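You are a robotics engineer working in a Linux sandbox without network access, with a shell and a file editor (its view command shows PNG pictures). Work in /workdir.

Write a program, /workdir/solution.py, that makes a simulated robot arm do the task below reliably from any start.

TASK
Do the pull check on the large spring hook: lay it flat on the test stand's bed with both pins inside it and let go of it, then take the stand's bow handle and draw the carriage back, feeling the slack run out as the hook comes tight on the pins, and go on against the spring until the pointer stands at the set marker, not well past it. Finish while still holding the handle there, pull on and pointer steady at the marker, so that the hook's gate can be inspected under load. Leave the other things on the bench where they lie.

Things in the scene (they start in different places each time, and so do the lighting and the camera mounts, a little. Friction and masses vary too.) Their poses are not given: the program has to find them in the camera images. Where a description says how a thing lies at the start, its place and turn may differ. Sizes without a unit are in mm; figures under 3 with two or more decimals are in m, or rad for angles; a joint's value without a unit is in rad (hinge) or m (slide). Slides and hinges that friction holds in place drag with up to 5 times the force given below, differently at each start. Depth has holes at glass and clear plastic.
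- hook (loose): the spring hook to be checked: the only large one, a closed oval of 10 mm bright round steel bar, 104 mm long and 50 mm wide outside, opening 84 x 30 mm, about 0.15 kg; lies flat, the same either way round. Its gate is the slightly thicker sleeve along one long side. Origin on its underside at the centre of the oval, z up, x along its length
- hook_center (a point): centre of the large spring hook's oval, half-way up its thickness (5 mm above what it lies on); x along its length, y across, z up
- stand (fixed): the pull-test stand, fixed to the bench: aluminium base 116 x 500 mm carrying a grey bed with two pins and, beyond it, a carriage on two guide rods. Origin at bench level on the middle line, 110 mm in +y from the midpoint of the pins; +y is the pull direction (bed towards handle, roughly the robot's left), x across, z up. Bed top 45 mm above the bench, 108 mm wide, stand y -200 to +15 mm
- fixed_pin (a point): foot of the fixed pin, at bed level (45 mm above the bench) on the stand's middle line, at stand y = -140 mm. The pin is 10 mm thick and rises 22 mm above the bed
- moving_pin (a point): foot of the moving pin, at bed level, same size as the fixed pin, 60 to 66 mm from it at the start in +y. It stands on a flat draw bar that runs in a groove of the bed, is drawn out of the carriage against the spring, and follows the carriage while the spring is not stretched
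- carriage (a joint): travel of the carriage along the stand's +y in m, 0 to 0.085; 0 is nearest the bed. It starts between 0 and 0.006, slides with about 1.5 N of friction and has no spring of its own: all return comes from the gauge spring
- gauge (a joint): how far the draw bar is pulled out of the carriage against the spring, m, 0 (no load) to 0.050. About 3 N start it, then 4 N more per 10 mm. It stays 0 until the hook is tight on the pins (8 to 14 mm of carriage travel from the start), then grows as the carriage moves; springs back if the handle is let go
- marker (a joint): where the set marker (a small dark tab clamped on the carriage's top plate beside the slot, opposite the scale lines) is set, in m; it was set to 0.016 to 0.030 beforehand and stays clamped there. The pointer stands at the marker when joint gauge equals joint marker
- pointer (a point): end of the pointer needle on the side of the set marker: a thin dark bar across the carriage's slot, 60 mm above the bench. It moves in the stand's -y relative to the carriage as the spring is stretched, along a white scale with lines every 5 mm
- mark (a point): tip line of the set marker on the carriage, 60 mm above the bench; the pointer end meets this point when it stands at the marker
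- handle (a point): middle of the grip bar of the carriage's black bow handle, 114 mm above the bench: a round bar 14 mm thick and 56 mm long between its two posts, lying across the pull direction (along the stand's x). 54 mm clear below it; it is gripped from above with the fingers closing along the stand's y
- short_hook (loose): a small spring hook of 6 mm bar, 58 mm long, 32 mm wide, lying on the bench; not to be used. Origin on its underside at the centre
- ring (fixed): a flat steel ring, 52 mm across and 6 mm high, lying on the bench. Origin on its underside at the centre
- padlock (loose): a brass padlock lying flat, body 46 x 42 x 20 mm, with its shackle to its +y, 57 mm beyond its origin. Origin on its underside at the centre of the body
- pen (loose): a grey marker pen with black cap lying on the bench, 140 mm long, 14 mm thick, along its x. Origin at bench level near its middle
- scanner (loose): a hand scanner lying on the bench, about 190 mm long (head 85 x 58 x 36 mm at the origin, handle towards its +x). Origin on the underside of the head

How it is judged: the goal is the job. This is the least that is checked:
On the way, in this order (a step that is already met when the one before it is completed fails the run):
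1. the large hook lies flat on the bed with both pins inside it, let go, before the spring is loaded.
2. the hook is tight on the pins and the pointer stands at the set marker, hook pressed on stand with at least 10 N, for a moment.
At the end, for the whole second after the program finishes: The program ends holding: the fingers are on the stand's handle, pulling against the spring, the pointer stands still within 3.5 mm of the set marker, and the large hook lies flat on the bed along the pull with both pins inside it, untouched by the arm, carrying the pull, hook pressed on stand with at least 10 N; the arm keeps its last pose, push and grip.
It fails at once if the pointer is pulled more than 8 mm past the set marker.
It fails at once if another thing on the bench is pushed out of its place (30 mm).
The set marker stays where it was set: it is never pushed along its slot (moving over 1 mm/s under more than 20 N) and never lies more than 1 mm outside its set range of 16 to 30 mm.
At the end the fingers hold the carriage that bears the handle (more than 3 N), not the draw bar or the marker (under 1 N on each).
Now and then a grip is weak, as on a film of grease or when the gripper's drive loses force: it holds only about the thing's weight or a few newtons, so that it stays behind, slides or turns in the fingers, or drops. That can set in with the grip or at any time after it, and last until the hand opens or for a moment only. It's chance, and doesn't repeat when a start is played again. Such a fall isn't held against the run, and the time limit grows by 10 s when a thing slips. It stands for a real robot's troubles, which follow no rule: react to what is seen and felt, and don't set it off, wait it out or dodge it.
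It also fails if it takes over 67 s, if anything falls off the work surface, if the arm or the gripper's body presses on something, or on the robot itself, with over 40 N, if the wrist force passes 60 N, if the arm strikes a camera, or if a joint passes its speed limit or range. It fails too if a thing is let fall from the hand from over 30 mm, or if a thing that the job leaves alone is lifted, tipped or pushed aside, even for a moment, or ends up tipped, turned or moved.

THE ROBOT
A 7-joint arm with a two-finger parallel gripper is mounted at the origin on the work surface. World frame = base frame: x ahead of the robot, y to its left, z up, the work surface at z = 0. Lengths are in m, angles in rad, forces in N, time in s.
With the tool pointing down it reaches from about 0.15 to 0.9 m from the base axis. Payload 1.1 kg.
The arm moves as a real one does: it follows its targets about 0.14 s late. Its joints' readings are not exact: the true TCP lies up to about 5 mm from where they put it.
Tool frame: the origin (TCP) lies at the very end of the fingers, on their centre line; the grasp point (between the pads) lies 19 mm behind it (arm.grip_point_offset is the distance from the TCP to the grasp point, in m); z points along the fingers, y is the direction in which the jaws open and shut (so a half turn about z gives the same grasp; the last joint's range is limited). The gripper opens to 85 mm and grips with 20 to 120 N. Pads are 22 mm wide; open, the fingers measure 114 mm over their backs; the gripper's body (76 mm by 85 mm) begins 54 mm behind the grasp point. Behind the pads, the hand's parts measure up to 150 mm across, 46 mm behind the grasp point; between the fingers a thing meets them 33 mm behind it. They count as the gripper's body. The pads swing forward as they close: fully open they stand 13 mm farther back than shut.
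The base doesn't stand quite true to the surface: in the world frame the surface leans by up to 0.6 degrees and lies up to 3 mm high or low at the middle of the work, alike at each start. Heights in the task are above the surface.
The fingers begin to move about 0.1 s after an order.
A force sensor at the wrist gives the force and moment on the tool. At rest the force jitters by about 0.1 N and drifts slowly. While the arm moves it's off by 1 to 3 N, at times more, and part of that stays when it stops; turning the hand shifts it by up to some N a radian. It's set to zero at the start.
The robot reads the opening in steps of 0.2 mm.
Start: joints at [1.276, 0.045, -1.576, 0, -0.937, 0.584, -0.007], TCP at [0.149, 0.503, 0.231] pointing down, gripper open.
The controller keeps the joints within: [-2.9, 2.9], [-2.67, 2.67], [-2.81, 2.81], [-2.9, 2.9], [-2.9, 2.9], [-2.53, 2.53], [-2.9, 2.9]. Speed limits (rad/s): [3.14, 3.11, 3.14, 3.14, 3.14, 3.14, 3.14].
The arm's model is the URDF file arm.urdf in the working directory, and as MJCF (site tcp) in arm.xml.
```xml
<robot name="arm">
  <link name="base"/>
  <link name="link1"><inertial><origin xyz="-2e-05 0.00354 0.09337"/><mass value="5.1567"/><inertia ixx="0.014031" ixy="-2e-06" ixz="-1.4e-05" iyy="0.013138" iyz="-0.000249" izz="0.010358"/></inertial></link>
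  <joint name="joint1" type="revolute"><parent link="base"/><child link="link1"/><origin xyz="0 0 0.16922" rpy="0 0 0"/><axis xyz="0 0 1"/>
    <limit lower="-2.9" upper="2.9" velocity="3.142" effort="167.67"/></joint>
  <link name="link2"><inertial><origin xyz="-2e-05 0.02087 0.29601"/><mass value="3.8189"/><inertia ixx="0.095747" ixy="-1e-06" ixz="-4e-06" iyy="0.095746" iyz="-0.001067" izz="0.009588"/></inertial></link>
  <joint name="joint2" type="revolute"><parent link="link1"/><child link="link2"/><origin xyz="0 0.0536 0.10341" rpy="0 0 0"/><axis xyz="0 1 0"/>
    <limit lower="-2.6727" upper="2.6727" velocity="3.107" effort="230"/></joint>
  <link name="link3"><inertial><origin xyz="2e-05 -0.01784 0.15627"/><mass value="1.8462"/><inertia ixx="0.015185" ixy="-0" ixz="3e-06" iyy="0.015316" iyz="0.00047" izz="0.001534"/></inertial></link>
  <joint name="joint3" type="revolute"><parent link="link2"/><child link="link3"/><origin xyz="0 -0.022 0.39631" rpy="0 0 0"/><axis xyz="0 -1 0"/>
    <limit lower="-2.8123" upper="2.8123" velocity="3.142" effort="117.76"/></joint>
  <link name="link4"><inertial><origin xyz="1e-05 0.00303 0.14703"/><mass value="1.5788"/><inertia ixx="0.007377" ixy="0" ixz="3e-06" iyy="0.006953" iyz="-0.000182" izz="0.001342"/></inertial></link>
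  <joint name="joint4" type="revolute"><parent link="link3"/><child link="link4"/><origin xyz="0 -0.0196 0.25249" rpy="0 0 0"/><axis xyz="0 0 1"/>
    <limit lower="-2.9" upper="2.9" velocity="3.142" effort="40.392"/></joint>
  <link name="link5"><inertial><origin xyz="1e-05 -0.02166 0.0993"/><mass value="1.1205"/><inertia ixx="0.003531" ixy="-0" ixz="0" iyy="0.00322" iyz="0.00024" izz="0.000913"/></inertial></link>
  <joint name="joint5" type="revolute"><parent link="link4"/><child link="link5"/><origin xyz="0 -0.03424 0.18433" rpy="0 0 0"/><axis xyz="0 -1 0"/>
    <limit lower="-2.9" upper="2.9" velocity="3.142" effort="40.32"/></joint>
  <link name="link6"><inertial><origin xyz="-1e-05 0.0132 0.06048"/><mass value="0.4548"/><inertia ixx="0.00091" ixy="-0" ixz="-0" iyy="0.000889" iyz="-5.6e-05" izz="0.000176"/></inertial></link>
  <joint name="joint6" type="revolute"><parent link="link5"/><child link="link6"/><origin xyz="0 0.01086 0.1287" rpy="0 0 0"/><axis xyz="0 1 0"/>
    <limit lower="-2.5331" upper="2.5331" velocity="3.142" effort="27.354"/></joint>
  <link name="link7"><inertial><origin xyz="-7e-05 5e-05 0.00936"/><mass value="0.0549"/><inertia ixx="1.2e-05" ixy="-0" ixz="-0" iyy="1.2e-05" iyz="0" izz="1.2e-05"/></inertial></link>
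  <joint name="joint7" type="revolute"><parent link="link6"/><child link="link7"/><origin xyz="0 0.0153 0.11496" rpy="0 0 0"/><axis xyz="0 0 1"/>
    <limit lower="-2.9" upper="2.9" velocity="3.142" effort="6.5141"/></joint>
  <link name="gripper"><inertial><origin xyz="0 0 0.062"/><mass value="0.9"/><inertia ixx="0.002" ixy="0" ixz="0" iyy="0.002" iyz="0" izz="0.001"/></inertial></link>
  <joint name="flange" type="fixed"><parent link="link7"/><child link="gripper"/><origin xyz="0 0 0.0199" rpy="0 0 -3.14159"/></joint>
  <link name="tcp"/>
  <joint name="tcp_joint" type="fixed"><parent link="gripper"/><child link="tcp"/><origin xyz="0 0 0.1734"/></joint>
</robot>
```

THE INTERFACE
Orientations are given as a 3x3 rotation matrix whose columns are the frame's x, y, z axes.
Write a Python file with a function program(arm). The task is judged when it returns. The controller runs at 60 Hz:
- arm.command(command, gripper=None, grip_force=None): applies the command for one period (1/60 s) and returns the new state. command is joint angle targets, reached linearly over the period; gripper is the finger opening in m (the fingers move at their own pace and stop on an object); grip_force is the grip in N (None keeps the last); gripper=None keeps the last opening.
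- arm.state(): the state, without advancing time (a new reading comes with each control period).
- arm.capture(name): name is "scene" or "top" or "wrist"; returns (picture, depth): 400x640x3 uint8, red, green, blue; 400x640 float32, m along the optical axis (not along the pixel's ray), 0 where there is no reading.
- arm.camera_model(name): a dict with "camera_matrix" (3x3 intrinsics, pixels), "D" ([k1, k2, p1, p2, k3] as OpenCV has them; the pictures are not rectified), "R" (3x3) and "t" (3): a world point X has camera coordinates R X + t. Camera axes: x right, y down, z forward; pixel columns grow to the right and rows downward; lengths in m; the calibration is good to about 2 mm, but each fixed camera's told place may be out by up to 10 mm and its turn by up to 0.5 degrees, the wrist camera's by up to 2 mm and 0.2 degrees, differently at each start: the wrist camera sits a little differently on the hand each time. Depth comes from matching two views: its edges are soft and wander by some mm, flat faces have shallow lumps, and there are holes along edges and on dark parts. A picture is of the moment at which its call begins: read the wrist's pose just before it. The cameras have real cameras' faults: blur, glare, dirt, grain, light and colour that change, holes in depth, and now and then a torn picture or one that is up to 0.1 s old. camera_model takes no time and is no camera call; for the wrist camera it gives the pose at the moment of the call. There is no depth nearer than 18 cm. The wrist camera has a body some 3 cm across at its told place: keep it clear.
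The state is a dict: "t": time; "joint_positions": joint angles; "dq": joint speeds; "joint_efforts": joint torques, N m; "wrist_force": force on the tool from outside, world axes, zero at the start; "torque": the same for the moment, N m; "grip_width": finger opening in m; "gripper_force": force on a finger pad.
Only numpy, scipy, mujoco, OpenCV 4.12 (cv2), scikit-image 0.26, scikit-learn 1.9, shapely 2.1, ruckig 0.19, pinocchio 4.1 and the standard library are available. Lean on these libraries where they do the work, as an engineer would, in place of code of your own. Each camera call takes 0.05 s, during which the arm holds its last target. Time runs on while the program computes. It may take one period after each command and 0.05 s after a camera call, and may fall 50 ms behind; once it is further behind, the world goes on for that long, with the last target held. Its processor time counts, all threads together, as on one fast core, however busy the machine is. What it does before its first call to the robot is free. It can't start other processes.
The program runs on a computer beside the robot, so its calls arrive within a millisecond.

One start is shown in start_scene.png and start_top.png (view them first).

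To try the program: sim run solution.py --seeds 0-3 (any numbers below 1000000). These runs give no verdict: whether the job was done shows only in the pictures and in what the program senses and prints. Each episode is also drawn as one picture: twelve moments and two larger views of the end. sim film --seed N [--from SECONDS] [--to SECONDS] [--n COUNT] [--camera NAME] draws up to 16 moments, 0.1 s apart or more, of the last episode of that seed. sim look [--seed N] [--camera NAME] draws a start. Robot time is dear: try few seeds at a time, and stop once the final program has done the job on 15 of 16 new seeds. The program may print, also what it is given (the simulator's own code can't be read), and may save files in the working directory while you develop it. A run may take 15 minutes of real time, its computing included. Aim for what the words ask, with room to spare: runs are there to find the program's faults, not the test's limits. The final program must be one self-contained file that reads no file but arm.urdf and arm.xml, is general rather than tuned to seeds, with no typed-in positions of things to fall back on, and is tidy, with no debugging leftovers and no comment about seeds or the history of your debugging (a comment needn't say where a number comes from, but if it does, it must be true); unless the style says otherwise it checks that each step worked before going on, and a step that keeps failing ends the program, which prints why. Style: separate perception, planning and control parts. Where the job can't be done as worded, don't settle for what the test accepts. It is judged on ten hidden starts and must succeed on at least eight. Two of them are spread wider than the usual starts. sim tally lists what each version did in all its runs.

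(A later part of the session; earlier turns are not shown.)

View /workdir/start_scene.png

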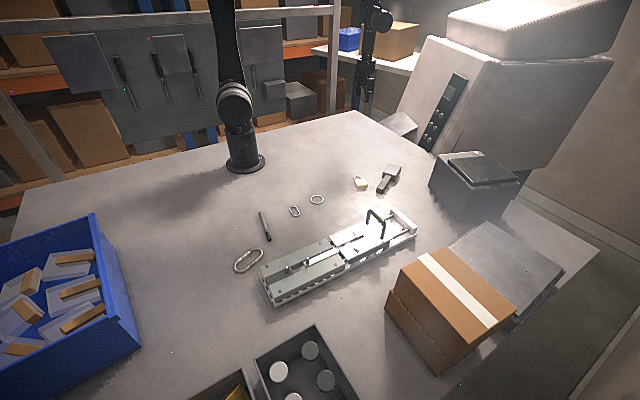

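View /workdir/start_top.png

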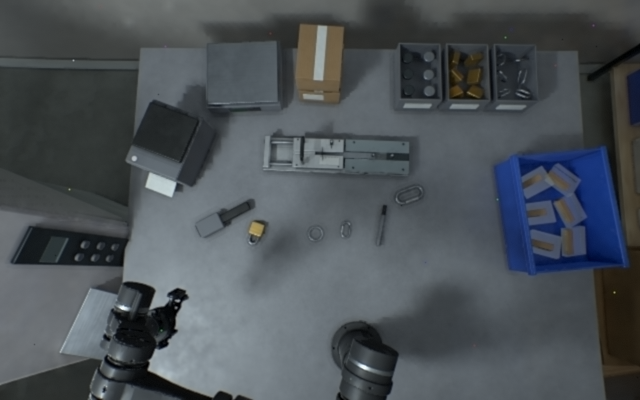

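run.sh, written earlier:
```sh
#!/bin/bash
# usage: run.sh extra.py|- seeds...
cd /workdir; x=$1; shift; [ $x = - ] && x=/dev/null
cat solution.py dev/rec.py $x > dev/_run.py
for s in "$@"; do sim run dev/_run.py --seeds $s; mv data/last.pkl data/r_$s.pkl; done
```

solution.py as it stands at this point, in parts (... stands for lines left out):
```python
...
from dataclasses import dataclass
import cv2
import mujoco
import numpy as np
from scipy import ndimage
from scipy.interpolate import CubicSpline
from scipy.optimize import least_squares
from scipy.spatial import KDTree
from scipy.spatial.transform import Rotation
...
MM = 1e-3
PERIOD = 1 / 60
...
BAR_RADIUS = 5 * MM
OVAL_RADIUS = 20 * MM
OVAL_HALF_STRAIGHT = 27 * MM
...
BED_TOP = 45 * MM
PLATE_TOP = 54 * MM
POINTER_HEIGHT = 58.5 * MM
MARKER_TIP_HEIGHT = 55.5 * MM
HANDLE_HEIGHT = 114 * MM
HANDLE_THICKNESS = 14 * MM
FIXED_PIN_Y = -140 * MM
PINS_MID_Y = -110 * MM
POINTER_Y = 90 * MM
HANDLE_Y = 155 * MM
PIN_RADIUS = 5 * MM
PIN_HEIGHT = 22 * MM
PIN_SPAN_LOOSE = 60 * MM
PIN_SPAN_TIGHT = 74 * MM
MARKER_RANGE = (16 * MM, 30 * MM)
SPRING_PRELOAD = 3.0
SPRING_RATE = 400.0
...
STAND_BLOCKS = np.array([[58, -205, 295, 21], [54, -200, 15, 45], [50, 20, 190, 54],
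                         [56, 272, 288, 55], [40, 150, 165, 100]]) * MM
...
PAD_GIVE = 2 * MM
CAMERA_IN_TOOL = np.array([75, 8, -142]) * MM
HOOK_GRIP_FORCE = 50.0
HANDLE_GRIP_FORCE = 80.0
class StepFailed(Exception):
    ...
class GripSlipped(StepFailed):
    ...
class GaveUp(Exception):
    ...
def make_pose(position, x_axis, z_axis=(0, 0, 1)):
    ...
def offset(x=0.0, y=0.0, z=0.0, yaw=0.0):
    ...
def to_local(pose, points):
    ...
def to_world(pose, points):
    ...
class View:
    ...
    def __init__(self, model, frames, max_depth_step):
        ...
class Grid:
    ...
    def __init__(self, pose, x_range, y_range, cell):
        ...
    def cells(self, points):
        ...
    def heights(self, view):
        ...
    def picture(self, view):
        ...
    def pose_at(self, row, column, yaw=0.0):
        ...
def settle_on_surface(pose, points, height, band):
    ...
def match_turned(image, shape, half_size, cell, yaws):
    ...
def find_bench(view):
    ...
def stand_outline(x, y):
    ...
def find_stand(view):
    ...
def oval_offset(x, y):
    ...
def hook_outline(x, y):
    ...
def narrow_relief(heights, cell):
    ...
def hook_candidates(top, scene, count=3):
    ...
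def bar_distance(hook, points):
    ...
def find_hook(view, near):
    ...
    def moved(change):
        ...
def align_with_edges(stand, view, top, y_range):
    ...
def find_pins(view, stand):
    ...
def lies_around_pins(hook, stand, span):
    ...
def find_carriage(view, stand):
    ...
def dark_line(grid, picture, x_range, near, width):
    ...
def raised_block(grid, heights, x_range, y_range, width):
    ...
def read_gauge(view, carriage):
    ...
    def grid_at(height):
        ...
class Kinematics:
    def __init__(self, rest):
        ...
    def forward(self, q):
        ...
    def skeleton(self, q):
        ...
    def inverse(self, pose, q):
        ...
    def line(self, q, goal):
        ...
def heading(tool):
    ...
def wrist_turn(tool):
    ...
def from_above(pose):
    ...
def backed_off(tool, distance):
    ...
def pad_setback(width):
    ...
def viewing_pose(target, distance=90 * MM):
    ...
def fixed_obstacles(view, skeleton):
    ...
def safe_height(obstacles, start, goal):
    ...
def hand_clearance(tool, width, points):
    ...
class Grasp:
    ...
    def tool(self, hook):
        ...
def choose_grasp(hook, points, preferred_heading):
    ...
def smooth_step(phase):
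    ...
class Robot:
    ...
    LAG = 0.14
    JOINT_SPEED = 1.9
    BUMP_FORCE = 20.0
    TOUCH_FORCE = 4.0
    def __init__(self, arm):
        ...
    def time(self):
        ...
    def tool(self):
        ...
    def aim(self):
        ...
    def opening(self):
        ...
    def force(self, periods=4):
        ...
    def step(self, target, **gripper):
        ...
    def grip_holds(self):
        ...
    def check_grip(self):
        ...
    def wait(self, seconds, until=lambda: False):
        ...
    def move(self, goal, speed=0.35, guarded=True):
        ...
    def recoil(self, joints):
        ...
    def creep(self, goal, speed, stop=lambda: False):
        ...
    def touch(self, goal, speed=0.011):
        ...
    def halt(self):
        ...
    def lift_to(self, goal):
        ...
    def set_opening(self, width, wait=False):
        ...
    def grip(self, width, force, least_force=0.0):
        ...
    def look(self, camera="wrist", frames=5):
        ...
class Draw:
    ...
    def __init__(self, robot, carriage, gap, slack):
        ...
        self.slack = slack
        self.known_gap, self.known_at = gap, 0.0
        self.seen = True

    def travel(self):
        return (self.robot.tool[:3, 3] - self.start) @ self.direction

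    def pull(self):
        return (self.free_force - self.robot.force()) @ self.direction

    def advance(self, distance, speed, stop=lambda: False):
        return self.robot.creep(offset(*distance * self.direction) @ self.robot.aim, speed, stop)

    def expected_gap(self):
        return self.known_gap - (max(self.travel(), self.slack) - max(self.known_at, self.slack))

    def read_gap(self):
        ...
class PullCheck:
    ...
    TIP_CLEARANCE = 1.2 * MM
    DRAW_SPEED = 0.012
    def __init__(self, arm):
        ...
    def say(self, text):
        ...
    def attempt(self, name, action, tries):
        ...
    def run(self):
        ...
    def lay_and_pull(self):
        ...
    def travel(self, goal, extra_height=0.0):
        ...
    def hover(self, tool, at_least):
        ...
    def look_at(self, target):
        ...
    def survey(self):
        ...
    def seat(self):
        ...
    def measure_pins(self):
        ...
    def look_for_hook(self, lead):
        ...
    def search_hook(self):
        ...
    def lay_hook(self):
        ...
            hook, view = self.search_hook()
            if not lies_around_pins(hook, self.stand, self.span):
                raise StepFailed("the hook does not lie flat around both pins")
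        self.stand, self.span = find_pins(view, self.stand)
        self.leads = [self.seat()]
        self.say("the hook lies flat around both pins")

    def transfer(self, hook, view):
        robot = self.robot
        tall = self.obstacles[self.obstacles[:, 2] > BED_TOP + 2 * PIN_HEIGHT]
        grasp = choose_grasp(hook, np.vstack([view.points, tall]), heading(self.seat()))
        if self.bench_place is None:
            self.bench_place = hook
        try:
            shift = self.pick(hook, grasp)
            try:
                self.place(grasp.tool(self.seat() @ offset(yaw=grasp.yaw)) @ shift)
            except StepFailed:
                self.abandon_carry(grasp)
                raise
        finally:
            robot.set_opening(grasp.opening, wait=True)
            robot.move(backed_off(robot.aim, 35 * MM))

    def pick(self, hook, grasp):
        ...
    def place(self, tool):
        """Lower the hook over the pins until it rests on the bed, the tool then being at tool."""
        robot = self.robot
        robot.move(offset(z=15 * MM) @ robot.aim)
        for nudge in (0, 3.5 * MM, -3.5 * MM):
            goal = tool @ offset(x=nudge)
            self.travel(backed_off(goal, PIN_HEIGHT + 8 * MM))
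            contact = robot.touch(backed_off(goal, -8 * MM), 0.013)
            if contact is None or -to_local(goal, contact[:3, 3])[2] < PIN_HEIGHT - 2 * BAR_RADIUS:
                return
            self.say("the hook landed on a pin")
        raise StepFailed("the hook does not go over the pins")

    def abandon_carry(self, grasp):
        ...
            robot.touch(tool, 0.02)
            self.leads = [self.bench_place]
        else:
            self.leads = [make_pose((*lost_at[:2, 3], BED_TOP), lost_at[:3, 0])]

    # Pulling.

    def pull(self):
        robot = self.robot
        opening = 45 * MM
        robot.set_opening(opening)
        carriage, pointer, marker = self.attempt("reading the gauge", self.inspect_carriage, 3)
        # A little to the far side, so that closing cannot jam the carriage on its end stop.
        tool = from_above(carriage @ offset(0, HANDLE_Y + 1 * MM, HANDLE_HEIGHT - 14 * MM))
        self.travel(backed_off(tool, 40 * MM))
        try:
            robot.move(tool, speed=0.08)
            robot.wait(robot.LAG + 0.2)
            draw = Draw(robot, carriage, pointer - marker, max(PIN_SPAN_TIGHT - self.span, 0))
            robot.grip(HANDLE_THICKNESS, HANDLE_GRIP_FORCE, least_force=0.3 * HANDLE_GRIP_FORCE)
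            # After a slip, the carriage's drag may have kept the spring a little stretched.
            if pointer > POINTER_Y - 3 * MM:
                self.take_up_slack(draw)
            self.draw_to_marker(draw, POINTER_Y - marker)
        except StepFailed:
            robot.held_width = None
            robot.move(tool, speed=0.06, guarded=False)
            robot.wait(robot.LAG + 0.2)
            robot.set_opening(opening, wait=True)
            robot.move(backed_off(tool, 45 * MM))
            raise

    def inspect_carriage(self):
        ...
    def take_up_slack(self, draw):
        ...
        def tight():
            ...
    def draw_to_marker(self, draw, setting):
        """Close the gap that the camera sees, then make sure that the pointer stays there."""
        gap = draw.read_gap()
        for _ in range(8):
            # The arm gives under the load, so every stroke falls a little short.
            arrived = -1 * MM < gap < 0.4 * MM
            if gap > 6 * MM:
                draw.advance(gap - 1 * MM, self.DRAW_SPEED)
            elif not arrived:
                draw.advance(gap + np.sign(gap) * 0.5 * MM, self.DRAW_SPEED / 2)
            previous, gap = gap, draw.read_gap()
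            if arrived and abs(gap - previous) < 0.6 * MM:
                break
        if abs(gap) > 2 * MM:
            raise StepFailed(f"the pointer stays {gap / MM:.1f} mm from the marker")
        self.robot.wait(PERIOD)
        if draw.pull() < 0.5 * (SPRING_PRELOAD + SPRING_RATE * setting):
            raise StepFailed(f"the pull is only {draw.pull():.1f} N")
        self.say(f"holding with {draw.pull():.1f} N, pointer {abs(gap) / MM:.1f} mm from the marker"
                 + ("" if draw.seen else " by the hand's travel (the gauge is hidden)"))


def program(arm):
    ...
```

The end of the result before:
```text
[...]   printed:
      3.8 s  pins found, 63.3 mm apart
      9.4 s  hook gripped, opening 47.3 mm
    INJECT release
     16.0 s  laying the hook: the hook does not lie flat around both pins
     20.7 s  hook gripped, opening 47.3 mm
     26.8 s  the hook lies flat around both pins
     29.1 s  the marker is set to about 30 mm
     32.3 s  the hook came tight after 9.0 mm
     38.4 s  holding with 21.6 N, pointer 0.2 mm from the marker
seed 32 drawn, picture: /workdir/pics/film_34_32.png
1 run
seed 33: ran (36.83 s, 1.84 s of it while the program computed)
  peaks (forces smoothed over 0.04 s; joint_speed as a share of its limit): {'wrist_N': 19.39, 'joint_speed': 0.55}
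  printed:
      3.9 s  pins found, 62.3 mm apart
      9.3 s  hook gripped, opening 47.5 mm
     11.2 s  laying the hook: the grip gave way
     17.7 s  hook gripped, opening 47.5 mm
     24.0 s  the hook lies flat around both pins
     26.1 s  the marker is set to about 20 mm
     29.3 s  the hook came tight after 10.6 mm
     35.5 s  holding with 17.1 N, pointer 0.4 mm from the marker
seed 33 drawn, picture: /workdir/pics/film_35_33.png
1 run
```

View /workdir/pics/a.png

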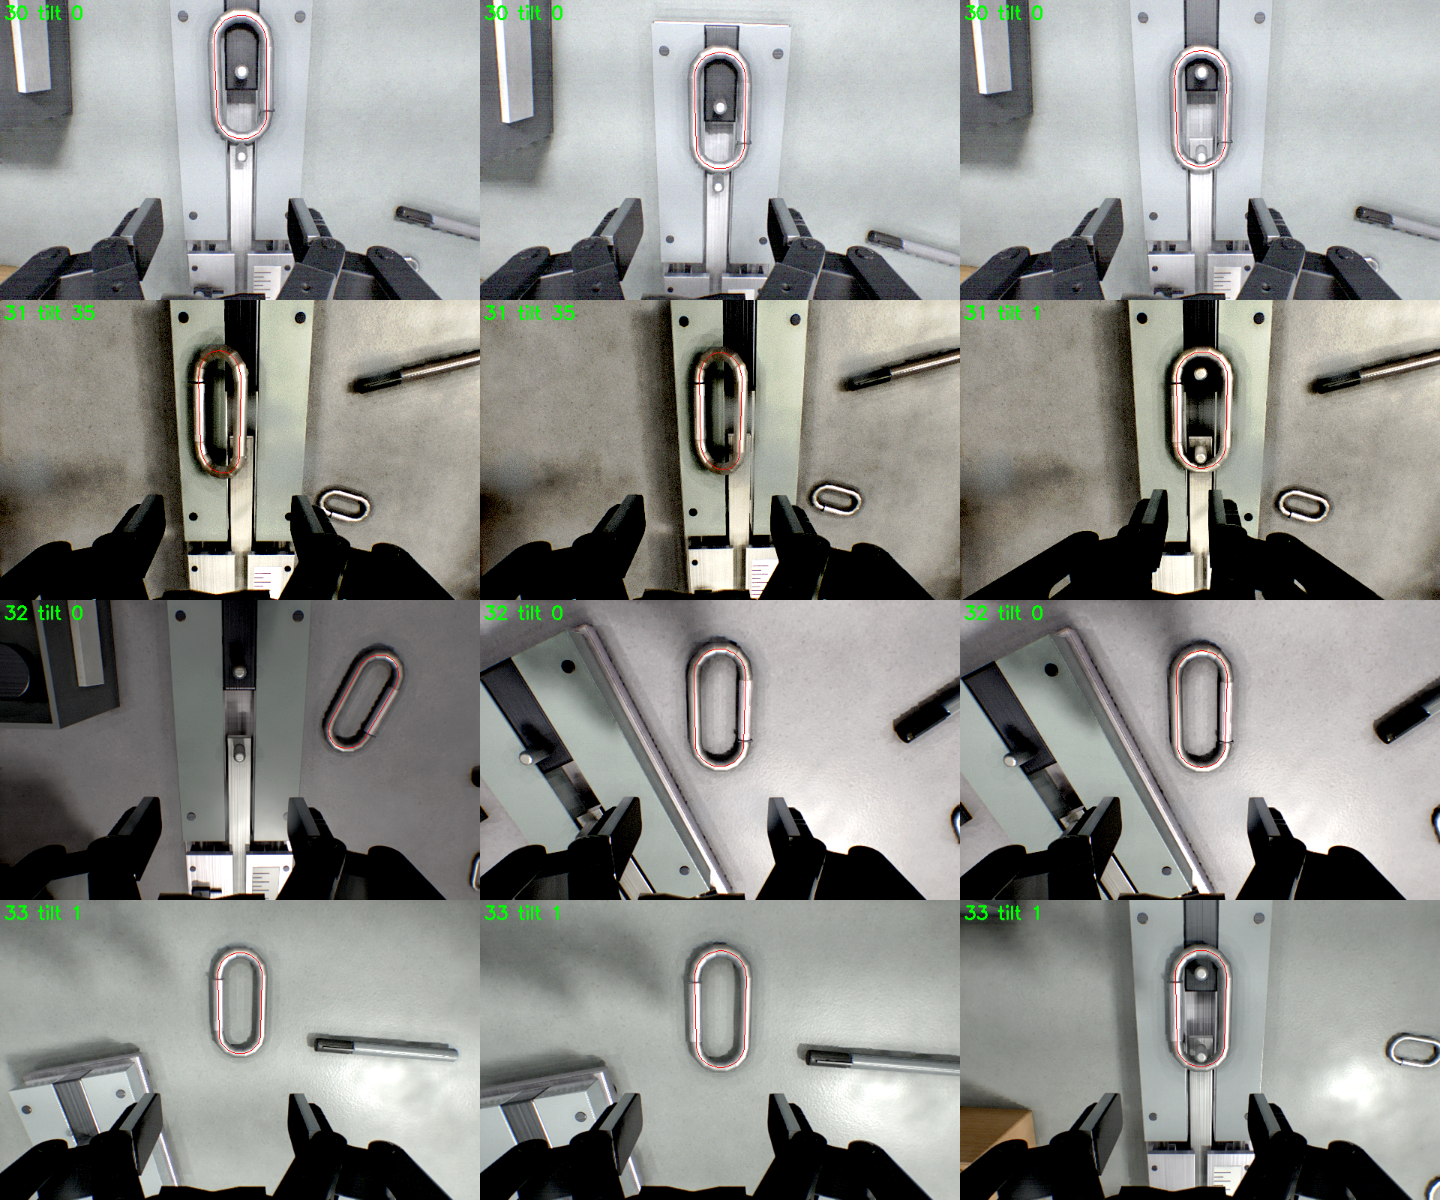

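```bash
cd /workdir; dev/py "
log,_=pickle.load(open('data/r_33/log.pkl','rb'));K=S.Kinematics(log[0][0])
for q,s in log[::3]:
  if 8.2<s['t']<10.1: print('%.2f z %.1f Fz %.1f w %.1f gf %.0f'%(s['t'],K.forward(s['joint_positions'])[2,3]*1e3,s['wrist_force'][2],s['grip_width']*1e3,s['gripper_force']))
for sd in (1,10,11,19,13,14,15,16,17,18,30,31,32,33):
  log,_=pickle.load(open('data/r_%d/log.pkl'%sd,'rb'))
  i=next(i for i,l in enumerate(log) if l[1]['wrist_force'][2]>8);j=next(i for i,l in enumerate(log) if l[1]['gripper_force']>40)
  z=lambda k:K.forward(log[k][1]['joint_positions'])[2,3]*1e3
  print(sd,'tip %.1f'%(z(j+5)-z(i)-(S.pad_setback(.066)-S.pad_setback(.05))*1e3),'Fz closing %.0f'%max(l[1]['wrist_force'][2] for l in log[j-8:j+5]))
"
python3 - <<'E'
s=open('solution.py').read()
a='''        try:
            robot.move(tool, speed=0.08)
            robot.wait(robot.LAG + 0.2)
            draw = Draw(robot, carriage, pointer - marker, max(PIN_SPAN_TIGHT - self.span, 0))
'''
assert a in s
s=s.replace(a,'''        robot.move(tool, speed=0.08)
        robot.wait(robot.LAG + 0.2)
        draw = Draw(robot, carriage, pointer - marker, max(PIN_SPAN_TIGHT - self.span, 0))
        try:
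''')
s=s.replace('''        except StepFailed:
            robot.held_width = None
            robot.move(tool, speed=0.06''','''        except StepFailed:
            # Let the spring down before letting go.
            robot.held_width = None
            robot.move(tool, speed=0.06''')
s=s.replace("self.robot.wait(PERIOD)\n","self.robot.wait(0.1)\n")
s=s.replace('''    def pull(self):
        robot = self.robot
''','''    def pull(self):
        """Take the handle and draw it until the pointer stands at the marker."""
        robot = self.robot
''')
s=s.replace('''    def transfer(self, hook, view):
''','''    def transfer(self, hook, view):
        """Carry the hook to the pins; whatever happens, end with the hand open and clear."""
''')
s=s.replace('"""Lower the hook over the pins until it rests on the bed, the tool then being at tool."""','"""Lower the hook over the pins until it rests on the bed, near the given tool pose."""')
open('solution.py','w').write(s)
E
sed -n '/^# -* control/,$p' solution.py; awk 'length>104' solution.py
```

```text
8.24 z -3.6 Fz -0.2 w 66.1 gf 0
8.29 z -4.2 Fz -0.1 w 66.1 gf 0
8.34 z -4.7 Fz 0.2 w 66.1 gf 0
8.39 z -5.0 Fz 12.3 w 66.1 gf 6
8.44 z -5.0 Fz 15.8 w 66.1 gf 8
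8.49 z -5.0 Fz 15.6 w 66.1 gf 8
8.54 z -5.0 Fz 15.7 w 66.1 gf 8
8.59 z -5.0 Fz 15.6 w 66.1 gf 8
8.64 z -5.0 Fz 11.2 w 66.1 gf 6
8.69 z -4.9 Fz 0.9 w 66.1 gf 0
8.74 z -4.7 Fz -0.2 w 66.1 gf 0
8.79 z -4.1 Fz -0.4 w 66.1 gf 0
8.84 z -3.0 Fz -0.4 w 66.1 gf 0
8.89 z -1.8 Fz -0.2 w 66.1 gf 0
8.94 z -0.4 Fz -0.1 w 66.1 gf 0
8.99 z 1.2 Fz -0.0 w 66.1 gf 0
9.04 z 1.8 Fz -0.7 w 66.1 gf 0
9.09 z 1.9 Fz -0.5 w 64.7 gf 0
9.14 z 1.9 Fz -0.3 w 57.7 gf 0
9.19 z 1.9 Fz -0.1 w 50.4 gf 0
9.24 z 2.4 Fz 10.2 w 47.5 gf 49
9.29 z 2.5 Fz 5.2 w 47.5 gf 51
9.34 z 2.5 Fz 6.7 w 47.5 gf 51
9.39 z 2.5 Fz 7.8 w 47.5 gf 51
9.44 z 2.5 Fz 7.2 w 47.5 gf 51
9.49 z 2.6 Fz -1.1 w 49.2 gf 11
9.54 z 4.0 Fz -0.3 w 49.4 gf 4
9.59 z 7.2 Fz 2.3 w 46.7 gf 2
9.64 z 10.7 Fz 0.0 w 39.2 gf 0
9.69 z 13.3 Fz -0.3 w 31.2 gf 0
9.74 z 16.1 Fz -1.2 w 23.3 gf 0
9.79 z 19.9 Fz -0.6 w 15.1 gf 0
9.84 z 24.4 Fz -0.1 w 7.1 gf 0
9.89 z 28.5 Fz 0.4 w 0.6 gf 0
9.94 z 31.2 Fz 0.4 w 0.0 gf 0
9.99 z 32.4 Fz 0.1 w 0.0 gf 0
10.04 z 32.7 Fz -0.1 w 0.0 gf 0
10.09 z 32.7 Fz -0.2 w 0.0 gf 0
1 tip 4.0 Fz closing 23
10 tip 4.1 Fz closing 26
11 tip 4.0 Fz closing 32
19 tip 3.8 Fz closing 28
13 tip 4.2 Fz closing 25
14 tip 3.6 Fz closing 29
15 tip 3.8 Fz closing 30
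16 tip 4.2 Fz closing 25
17 tip 3.9 Fz closing 29
18 tip 3.6 Fz closing 31
30 tip 4.2 Fz closing 26
31 tip 3.7 Fz closing 29
32 tip 4.1 Fz closing 26
33 tip 3.9 Fz closing 27
# ------------------------------------------------------------------- control

class Robot:
    """Moves the tool along straight lines while watching force and grip."""

    LAG = 0.14
    JOINT_SPEED = 1.9
    BUMP_FORCE = 20.0
    TOUCH_FORCE = 4.0

    def __init__(self, arm):
        self.arm = arm
        self.state = arm.state()
        self.target = self.state["joint_positions"].copy()
        self.kinematics = Kinematics(self.target)
        self.forces = [self.state["wrist_force"]]
        self.held_width = None
        self.least_grip_force = 0.0

    @property
    def time(self):
        return self.arm.state()["t"]

    @property
    def tool(self):
        """Where the tool is."""
        return self.kinematics.forward(self.state["joint_positions"])

    @property
    def aim(self):
        """Where the tool is told to be."""
        return self.kinematics.forward(self.target)

    @property
    def opening(self):
        return self.state["grip_width"]

    def force(self, periods=4):
        return np.mean(self.forces[-periods:], axis=0)

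    def step(self, target, **gripper):
        self.target = target
        self.state = self.arm.command(target, **gripper)
        self.forces.append(self.state["wrist_force"])

    def grip_holds(self):
        return self.held_width is None or (abs(self.opening - self.held_width) < 3.5 * MM
                                           and self.state["gripper_force"] >= self.least_grip_force)

    def check_grip(self):
        if not self.grip_holds():
            self.held_width = None
            raise GripSlipped("the grip gave way")

    def wait(self, seconds, until=lambda: False):
        for _ in range(round(seconds / PERIOD)):
            self.step(self.target)
            self.check_grip()
            if until():
                break

    def move(self, goal, speed=0.35, guarded=True):
        """A smooth straight move; it brakes and fails on a collision or a lost grip."""
        path, length = self.kinematics.line(self.target, goal)
        sweep = np.abs(path(np.linspace(0, 1, 20), 1)).max()
        if sweep < 1e-3:
            return
        duration = max(length / speed, 1.875 * sweep / self.JOINT_SPEED,
                       1.7 * np.sqrt(length), 0.65 * np.sqrt(sweep), 0.2)
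        limit = np.linalg.norm(self.force()) + self.BUMP_FORCE if guarded else np.inf
        phase, rate = 0.0, 1.0
        while phase < 1 and rate > 0:
            phase = min(phase + rate * PERIOD / duration, 1)
            self.step(path(smooth_step(phase)))
            if np.linalg.norm(self.force(2)) > limit:
                self.recoil(path(smooth_step(max(phase - 2 * self.LAG / duration, 0))))
                raise StepFailed("the hand ran into something")
            if rate < 1 or not self.grip_holds():
                rate -= 0.08
        self.check_grip()
        if phase < 1:
            self.move(goal, speed, guarded)

    def recoil(self, joints):
        """Set the target to nearby joint angles as fast as the joints allow."""
        steps = 2 + int(np.abs(joints - self.target).max() / (self.JOINT_SPEED * PERIOD))
        for q in np.linspace(self.target, joints, steps + 1)[1:]:
            self.step(q)

    def creep(self, goal, speed, stop=lambda: False):
        """Move at a slow, even pace until stop() holds; returns whether it did."""
        path, length = self.kinematics.line(self.target, goal)
        steps = max(int(length / speed / PERIOD), 1)
        for i in range(1, steps + round(1.5 * self.LAG / PERIOD)):
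            self.step(path(min(i / steps, 1)))
            self.check_grip()
            if stop():
                return True
        return False

    def touch(self, goal, speed=0.011):
        """Creep along the fingers until they meet something; the tool's pose there, or None."""
        self.wait(self.LAG + 0.1)
        axis, rest = self.aim[:3, 2], self.force()
        if not self.creep(goal, speed, lambda: (rest - self.force(2)) @ axis > self.TOUCH_FORCE):
            return None
        contact = self.tool
        self.halt()
        return contact

    def halt(self):
        """Stay where the arm is, instead of catching up with its target."""
        self.recoil(self.state["joint_positions"])

    def lift_to(self, goal):
        """Rise a little along the fingers; the target must lead to get the joints unstuck."""
        self.creep(backed_off(goal, 8 * MM), 0.02,
                   lambda: to_local(goal, self.tool[:3, 3])[2] < 0.3 * MM)
        self.recoil(self.kinematics.inverse(goal, self.target))

    def set_opening(self, width, wait=False):
        self.held_width = None
        self.step(self.target, gripper=width)
        if wait:
            self.wait(1.2, until=lambda: abs(self.opening - width) < 1.5 * MM)

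    def grip(self, width, force, least_force=0.0):
        """Close on something of about the given width, and watch the grip from then on."""
        self.step(self.target, gripper=0.0, grip_force=force)
        widths = []
        while len(widths) < 120 and (len(widths) < 20 or np.ptp(widths[-8:]) > 0.3 * MM):
            self.step(self.target)
            widths.append(self.opening)
        if abs(self.opening + PAD_GIVE - width) > 4 * MM:
            raise StepFailed(f"the fingers stopped at {self.opening / MM:.0f} mm")
        if self.state["gripper_force"] < 0.3 * force:
            raise GripSlipped(f"the fingers press with only {self.state['gripper_force']:.0f} N")
        self.held_width, self.least_grip_force = self.opening, least_force

    def look(self, camera="wrist", frames=5):
        if camera == "wrist":
            self.wait(self.LAG + 0.25)
        model = self.arm.camera_model(camera)
        pictures = []
        for _ in range(frames):
            pictures.append(self.arm.capture(camera))
            self.state = self.arm.state()
            self.check_grip()
        return View(model, pictures, 10 * MM if camera == "wrist" else 50 * MM)


class Draw:
    """The hand on the handle, moving along the pull; made just before the fingers close.

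    It keeps track of the gap between pointer and marker: once the hook is
    tight, the gap shrinks by as much as the hand travels.
    """

    def __init__(self, robot, carriage, gap, slack):
        self.robot = robot
        self.carriage = carriage
        self.direction = carriage[:3, 1]
        self.start = robot.tool[:3, 3]
        self.free_force = robot.force()
        self.slack = slack
        self.known_gap, self.known_at = gap, 0.0
        self.seen = True

    def travel(self):
        return (self.robot.tool[:3, 3] - self.start) @ self.direction

    def pull(self):
        return (self.free_force - self.robot.force()) @ self.direction

    def advance(self, distance, speed, stop=lambda: False):
        return self.robot.creep(offset(*distance * self.direction) @ self.robot.aim, speed, stop)

    def expected_gap(self):
        return self.known_gap - (max(self.travel(), self.slack) - max(self.known_at, self.slack))

    def read_gap(self):
        """The gap as the camera sees it; by the hand's travel only if the gauge is hidden."""
        for _ in range(2):
            view = self.robot.look(frames=3)
            reading = read_gauge(view, self.carriage @ offset(y=self.travel()))
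            self.seen = reading is not None
            if self.seen and abs(reading[0] - reading[1] - self.expected_gap()) < 5 * MM:
                self.known_gap, self.known_at = reading[0] - reading[1], self.travel()
                return self.known_gap
        if self.seen:
            raise StepFailed("the pointer does not follow the handle")
        return self.expected_gap()


# ------------------------------------------------------------------- the job

class PullCheck:
    """The steps of the job, each checked, and what to do when one fails."""

    TIP_CLEARANCE = 1.2 * MM
    DRAW_SPEED = 0.012

    def __init__(self, arm):
        self.robot = Robot(arm)
        self.obstacles = None
        self.stand = None
        self.span = PIN_SPAN_LOOSE
        self.leads = []
        self.bench_place = None

    def say(self, text):
        print(f"{self.robot.time:5.1f} s  {text}")

    def attempt(self, name, action, tries):
        """Repeat a step until it works; give up when it keeps failing."""
        for _ in range(tries):
            try:
                return action()
            except StepFailed as failure:
                reason = failure
                self.say(f"{name}: {reason}")
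        raise GaveUp(f"{name} failed {tries} times, last because {reason}")

    def run(self):
        self.attempt("surveying the bench", self.survey, 3)
        self.attempt("finding the pins", self.measure_pins, 3)
        self.attempt("pulling", self.lay_and_pull, 4)

    def lay_and_pull(self):
        self.attempt("laying the hook", self.lay_hook, 5)
        self.pull()

    # Getting about and looking.

    def travel(self, goal, extra_height=0.0):
        """Go to a pose, over whatever is in between."""
        start = self.robot.aim
        height = safe_height(self.obstacles, start[:3, 3], goal[:3, 3]) + extra_height
        for pose in (start, goal):
            self.robot.move(offset(z=max(height - pose[2, 3], 0)) @ pose)
        self.robot.move(goal)

    def hover(self, tool, at_least):
        """A pose back along the fingers from a tool pose, clear of what stands around."""
        height = safe_height(self.obstacles, tool[:3, 3], tool[:3, 3])
        return backed_off(tool, max(height - tool[2, 3], at_least))

    def look_at(self, target):
        """A wrist view; a repeated one is taken from a little aside, away from glare or dirt."""
        tool = self.hover(viewing_pose(target), 0.0)
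        if np.linalg.norm((tool - self.robot.aim)[:3, 3]) < 2 * MM:
            tool = tool @ offset(-10 * MM, 20 * MM, -10 * MM)
        self.travel(tool)
        return self.robot.look()

    def survey(self):
        robot = self.robot
        top, scene = robot.look("top", 3), robot.look("scene", 3)
        self.stand = find_stand(top)
        self.obstacles = fixed_obstacles(top, robot.kinematics.skeleton(robot.target))
        self.leads = hook_candidates(top, scene)

    def seat(self):
        """Pose of the hook's centre on the bed, centred on the pins, x away from the handle."""
        return self.stand @ offset(0, FIXED_PIN_Y + self.span / 2, BED_TOP + BAR_RADIUS, -np.pi / 2)

    def measure_pins(self):
        """The hand is turned as it will be for laying the hook, so its errors are the same."""
        self.stand, self.span = find_pins(self.look_at(self.seat()), self.stand)
        self.say(f"pins found, {self.span / MM:.1f} mm apart")

    def look_for_hook(self, lead):
        level = make_pose(lead[:3, 3], lead[:3, 0])
        view = self.look_at(min((level, level @ offset(yaw=np.pi)), key=lambda pose: (
            abs(wrist_turn(pose)) > 2.4, abs(heading(pose) - heading(self.seat())))))
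        return find_hook(view, lead[:3, 3]), view

    def search_hook(self):
        """Follow the leads with the wrist camera; ask the fixed cameras when they run out."""
        robot = self.robot
        if not self.leads:
            self.travel(viewing_pose(self.stand @ offset(y=HANDLE_Y), 0.25))
            self.leads = hook_candidates(robot.look("top", 3), robot.look("scene", 3))
            self.leads.insert(1, self.seat())
        while self.leads:
            lead = self.leads.pop(0)
            hook, view = self.look_for_hook(lead)
            if hook is not None and (np.linalg.norm((hook - lead)[:3, 3]) > 35 * MM
                                     or abs(hook[:3, 0] @ lead[:3, 0]) < 0.85):
                hook, view = self.look_for_hook(hook)
            if hook is not None:
                self.leads = [hook]
                return hook, view
        raise StepFailed("the hook is not seen")

    # Laying the hook on the pins.

    def lay_hook(self):
        hook, view = self.search_hook()
        if not lies_around_pins(hook, self.stand, self.span):
            self.transfer(hook, view)
            self.leads = [self.seat()]
            hook, view = self.search_hook()
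            if not lies_around_pins(hook, self.stand, self.span):
                raise StepFailed("the hook does not lie flat around both pins")
        self.stand, self.span = find_pins(view, self.stand)
        self.leads = [self.seat()]
        self.say("the hook lies flat around both pins")

    def transfer(self, hook, view):
        """Carry the hook to the pins; whatever happens, end with the hand open and clear."""
        robot = self.robot
        tall = self.obstacles[self.obstacles[:, 2] > BED_TOP + 2 * PIN_HEIGHT]
        grasp = choose_grasp(hook, np.vstack([view.points, tall]), heading(self.seat()))
        if self.bench_place is None:
            self.bench_place = hook
        try:
            shift = self.pick(hook, grasp)
            try:
                self.place(grasp.tool(self.seat() @ offset(yaw=grasp.yaw)) @ shift)
            except StepFailed:
                self.abandon_carry(grasp)
                raise
        finally:
            robot.set_opening(grasp.opening, wait=True)
            robot.move(backed_off(robot.aim, 35 * MM))

    def pick(self, hook, grasp):
        """Grip the hook with the fingertips just clear of what it lies on.

        Returns how the tool then stands off the grasp's nominal pose.
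        """
        robot = self.robot
        tool = grasp.tool(hook)
        swing = pad_setback(grasp.opening) - pad_setback(grasp.width)
        robot.set_opening(grasp.opening)
        self.travel(self.hover(tool, 40 * MM))
        robot.move(backed_off(tool, 13 * MM - swing), speed=0.1)
        contact = robot.touch(backed_off(tool, -swing - 5 * MM))
        if contact is not None:
            error = swing - to_local(tool, contact[:3, 3])[2]
            if error > 5 * MM:
                raise StepFailed("a finger landed on something")
            tool = backed_off(tool, error)
        robot.lift_to(backed_off(tool, self.TIP_CLEARANCE))
        robot.grip(grasp.width, HOOK_GRIP_FORCE)
        along, _, depth = to_local(tool, robot.tool[:3, 3])
        self.say(f"hook gripped, opening {robot.opening / MM:.1f} mm")
        return offset(x=along, z=depth)

    def place(self, tool):
        """Lower the hook over the pins until it rests on the bed, near the given tool pose."""
        robot = self.robot
        robot.move(offset(z=15 * MM) @ robot.aim)
        for nudge in (0, 3.5 * MM, -3.5 * MM):
            goal = tool @ offset(x=nudge)
            self.travel(backed_off(goal, PIN_HEIGHT + 8 * MM))
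            contact = robot.touch(backed_off(goal, -8 * MM), 0.013)
            if contact is None or -to_local(goal, contact[:3, 3])[2] < PIN_HEIGHT - 2 * BAR_RADIUS:
                return
            self.say("the hook landed on a pin")
        raise StepFailed("the hook does not go over the pins")

    def abandon_carry(self, grasp):
        """Put the hook back on the bench if it is still in the fingers, else note where it fell."""
        robot = self.robot
        robot.held_width = None
        lost_at = robot.tool
        robot.wait(0.5)
        if robot.opening > BAR_RADIUS:
            tool = min((grasp.tool(self.bench_place @ offset(yaw=yaw)) for yaw in (0, np.pi)),
                       key=lambda pose: abs(wrist_turn(pose)) > 2.6)
            self.travel(self.hover(tool, 60 * MM), extra_height=40 * MM)
            robot.touch(tool, 0.02)
            self.leads = [self.bench_place]
        else:
            self.leads = [make_pose((*lost_at[:2, 3], BED_TOP), lost_at[:3, 0])]

    # Pulling.

    def pull(self):
        """Take the handle and draw it until the pointer stands at the marker."""
        robot = self.robot
        opening = 45 * MM
        robot.set_opening(opening)
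        carriage, pointer, marker = self.attempt("reading the gauge", self.inspect_carriage, 3)
        # A little to the far side, so that closing cannot jam the carriage on its end stop.
        tool = from_above(carriage @ offset(0, HANDLE_Y + 1 * MM, HANDLE_HEIGHT - 14 * MM))
        self.travel(backed_off(tool, 40 * MM))
        robot.move(tool, speed=0.08)
        robot.wait(robot.LAG + 0.2)
        draw = Draw(robot, carriage, pointer - marker, max(PIN_SPAN_TIGHT - self.span, 0))
        try:
            robot.grip(HANDLE_THICKNESS, HANDLE_GRIP_FORCE, least_force=0.3 * HANDLE_GRIP_FORCE)
            # After a slip, the carriage's drag may have kept the spring a little stretched.
            if pointer > POINTER_Y - 3 * MM:
                self.take_up_slack(draw)
            self.draw_to_marker(draw, POINTER_Y - marker)
        except StepFailed:
            # Let the spring down before letting go.
            robot.held_width = None
            robot.move(tool, speed=0.06, guarded=False)
            robot.wait(robot.LAG + 0.2)
            robot.set_opening(opening, wait=True)
            robot.move(backed_off(tool, 45 * MM))
            raise

    def inspect_carriage(self):
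        """The carriage's pose, and the places of pointer and marker on it."""
        view = self.look_at(self.stand @ offset(5 * MM, 115 * MM, 80 * MM))
        carriage = find_carriage(view, self.stand)
        reading = read_gauge(view, carriage)
        if reading is None:
            raise StepFailed("pointer and marker are not seen")
        setting = POINTER_Y - reading[1]
        if not MARKER_RANGE[0] - 4 * MM < setting < MARKER_RANGE[1] + 4 * MM:
            raise StepFailed(f"the marker seems to be set to {setting / MM:.0f} mm")
        self.say(f"the marker is set to about {setting / MM:.0f} mm")
        return carriage, *reading

    def take_up_slack(self, draw):
        """Draw until the pull rises above the carriage's own drag."""
        drags = []

        def tight():
            if draw.travel() < 3.5 * MM or not drags:
                drags.append(draw.pull())
                return False
            return draw.pull() > np.median(drags[-8:]) + 0.8 * SPRING_PRELOAD

        if not draw.advance(draw.slack + draw.known_gap, self.DRAW_SPEED, tight):
            raise StepFailed("the hook does not come tight")
        self.say(f"the hook came tight after {draw.travel() / MM:.1f} mm")
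        draw.slack = np.clip(draw.travel(), max(draw.slack - 2 * MM, 0), draw.slack + 2 * MM)

    def draw_to_marker(self, draw, setting):
        """Close the gap that the camera sees, then make sure that the pointer stays there."""
        gap = draw.read_gap()
        for _ in range(8):
            # The arm gives under the load, so every stroke falls a little short.
            arrived = -1 * MM < gap < 0.4 * MM
            if gap > 6 * MM:
                draw.advance(gap - 1 * MM, self.DRAW_SPEED)
            elif not arrived:
                draw.advance(gap + np.sign(gap) * 0.5 * MM, self.DRAW_SPEED / 2)
            previous, gap = gap, draw.read_gap()
            if arrived and abs(gap - previous) < 0.6 * MM:
                break
        if abs(gap) > 2 * MM:
            raise StepFailed(f"the pointer stays {gap / MM:.1f} mm from the marker")
        self.robot.wait(0.1)
        if draw.pull() < 0.5 * (SPRING_PRELOAD + SPRING_RATE * setting):
            raise StepFailed(f"the pull is only {draw.pull():.1f} N")
        self.say(f"holding with {draw.pull():.1f} N, pointer {abs(gap) / MM:.1f} mm from the marker"
                 + ("" if draw.seen else " by the hand's travel (the gauge is hidden)"))


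def program(arm):
    job = PullCheck(arm)
    try:
        job.run()
    except GaveUp as failure:
        job.say(f"giving up: {failure}")
```

```bash
cd /workdir; python3 - <<'E'
s=open('solution.py').read()
i=s.index('    def lift_to');j=s.index('    def set_opening')
s=s[:i]+'''    def lift_to(self, goal, speed=0.014):
        """Rise a little along the fingers; the target must lead to get the joints unstuck."""
        def remaining():
            return to_local(goal, self.tool[:3, 3])[2]

        coast = min(speed * self.LAG + 0.8 * MM, remaining() - 0.15 * MM)
        self.creep(backed_off(goal, 8 * MM), speed, lambda: remaining() < coast)
        self.recoil(self.kinematics.inverse(goal, self.target))
        self.wait(self.LAG)

'''+s[j:]
s=s.replace('''        self.halt()
        return contact

    def halt(self):
        """Stay where the arm is, instead of catching up with its target."""
        self.recoil(self.state["joint_positions"])
''','''        self.recoil(self.state["joint_positions"])
        return contact
''')
open('solution.py','w').write(s)
E
dev/run.sh - 20 40 41; dev/py "
for sd in (20,40,41):
  log,_=pickle.load(open('data/r_%d/log.pkl'%sd,'rb'));K=S.Kinematics(log[0][0])
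  i=next(i for i,l in enumerate(log) if l[1]['wrist_force'][2]>8);j=next(i for i,l in enumerate(log) if l[1]['gripper_force']>40)
  z=lambda k:K.forward(log[k][1]['joint_positions'])[2,3]*1e3
  print(sd,'tip %.1f'%(z(j+5)-z(i)-(S.pad_setback(log[i][1]['grip_width'])-S.pad_setback(log[j][1]['grip_width']+.002))*1e3),'Fz closing',[round(l[1]['wrist_force'][2]) for l in log[j-8:j+5]])
"
```

```text
seed 20: ran (27.12 s, 1.42 s of it while the program computed)
  peaks (forces smoothed over 0.04 s; joint_speed as a share of its limit): {'wrist_N': 19.32, 'joint_speed': 0.54}
  printed:
      3.8 s  pins found, 61.3 mm apart
      9.4 s  hook gripped, opening 7.5 mm
     15.7 s  the hook lies flat around both pins
     17.9 s  the marker is set to about 15 mm
     21.0 s  the hook came tight after 11.5 mm
     25.7 s  holding with 12.3 N, pointer 0.0 mm from the marker
seed 20 drawn, picture: /workdir/pics/film_36_20.png
1 run
seed 40: ran (28.66 s, 1.31 s of it while the program computed)
  peaks (forces smoothed over 0.04 s; joint_speed as a share of its limit): {'wrist_N': 23.86, 'joint_speed': 0.55}
  printed:
      3.6 s  pins found, 62.9 mm apart
      9.0 s  hook gripped, opening 47.7 mm
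     15.2 s  the hook lies flat around both pins
     17.4 s  the marker is set to about 28 mm
     20.2 s  the hook came tight after 8.6 mm
     27.3 s  holding with 20.6 N, pointer 0.4 mm from the marker
seed 40 drawn, picture: /workdir/pics/film_37_40.png
1 run
seed 41: ran (28.4 s, 1.37 s of it while the program computed)
  peaks (forces smoothed over 0.04 s; joint_speed as a share of its limit): {'wrist_N': 18.12, 'joint_speed': 0.57}
  printed:
      3.3 s  pins found, 64.2 mm apart
      9.8 s  hook gripped, opening 47.7 mm
     16.8 s  the hook lies flat around both pins
     18.9 s  the marker is set to about 19 mm
     21.9 s  the hook came tight after 9.2 mm
     27.1 s  holding with 13.3 N, pointer 0.4 mm from the marker
seed 41 drawn, picture: /workdir/pics/film_38_41.png
1 run
20 tip 0.2 Fz closing [0, 0, 0, 1, 2, 4, 3, 8, 6, 4, 3, 3, 3]
40 tip 1.6 Fz closing [0, 0, 0, 0, 0, 0, 0, 22, 8, 1, -1, -1, -1]
41 tip 1.7 Fz closing [0, 0, 0, 0, 0, 0, 0, 23, 8, 1, -1, -1, -1]
```

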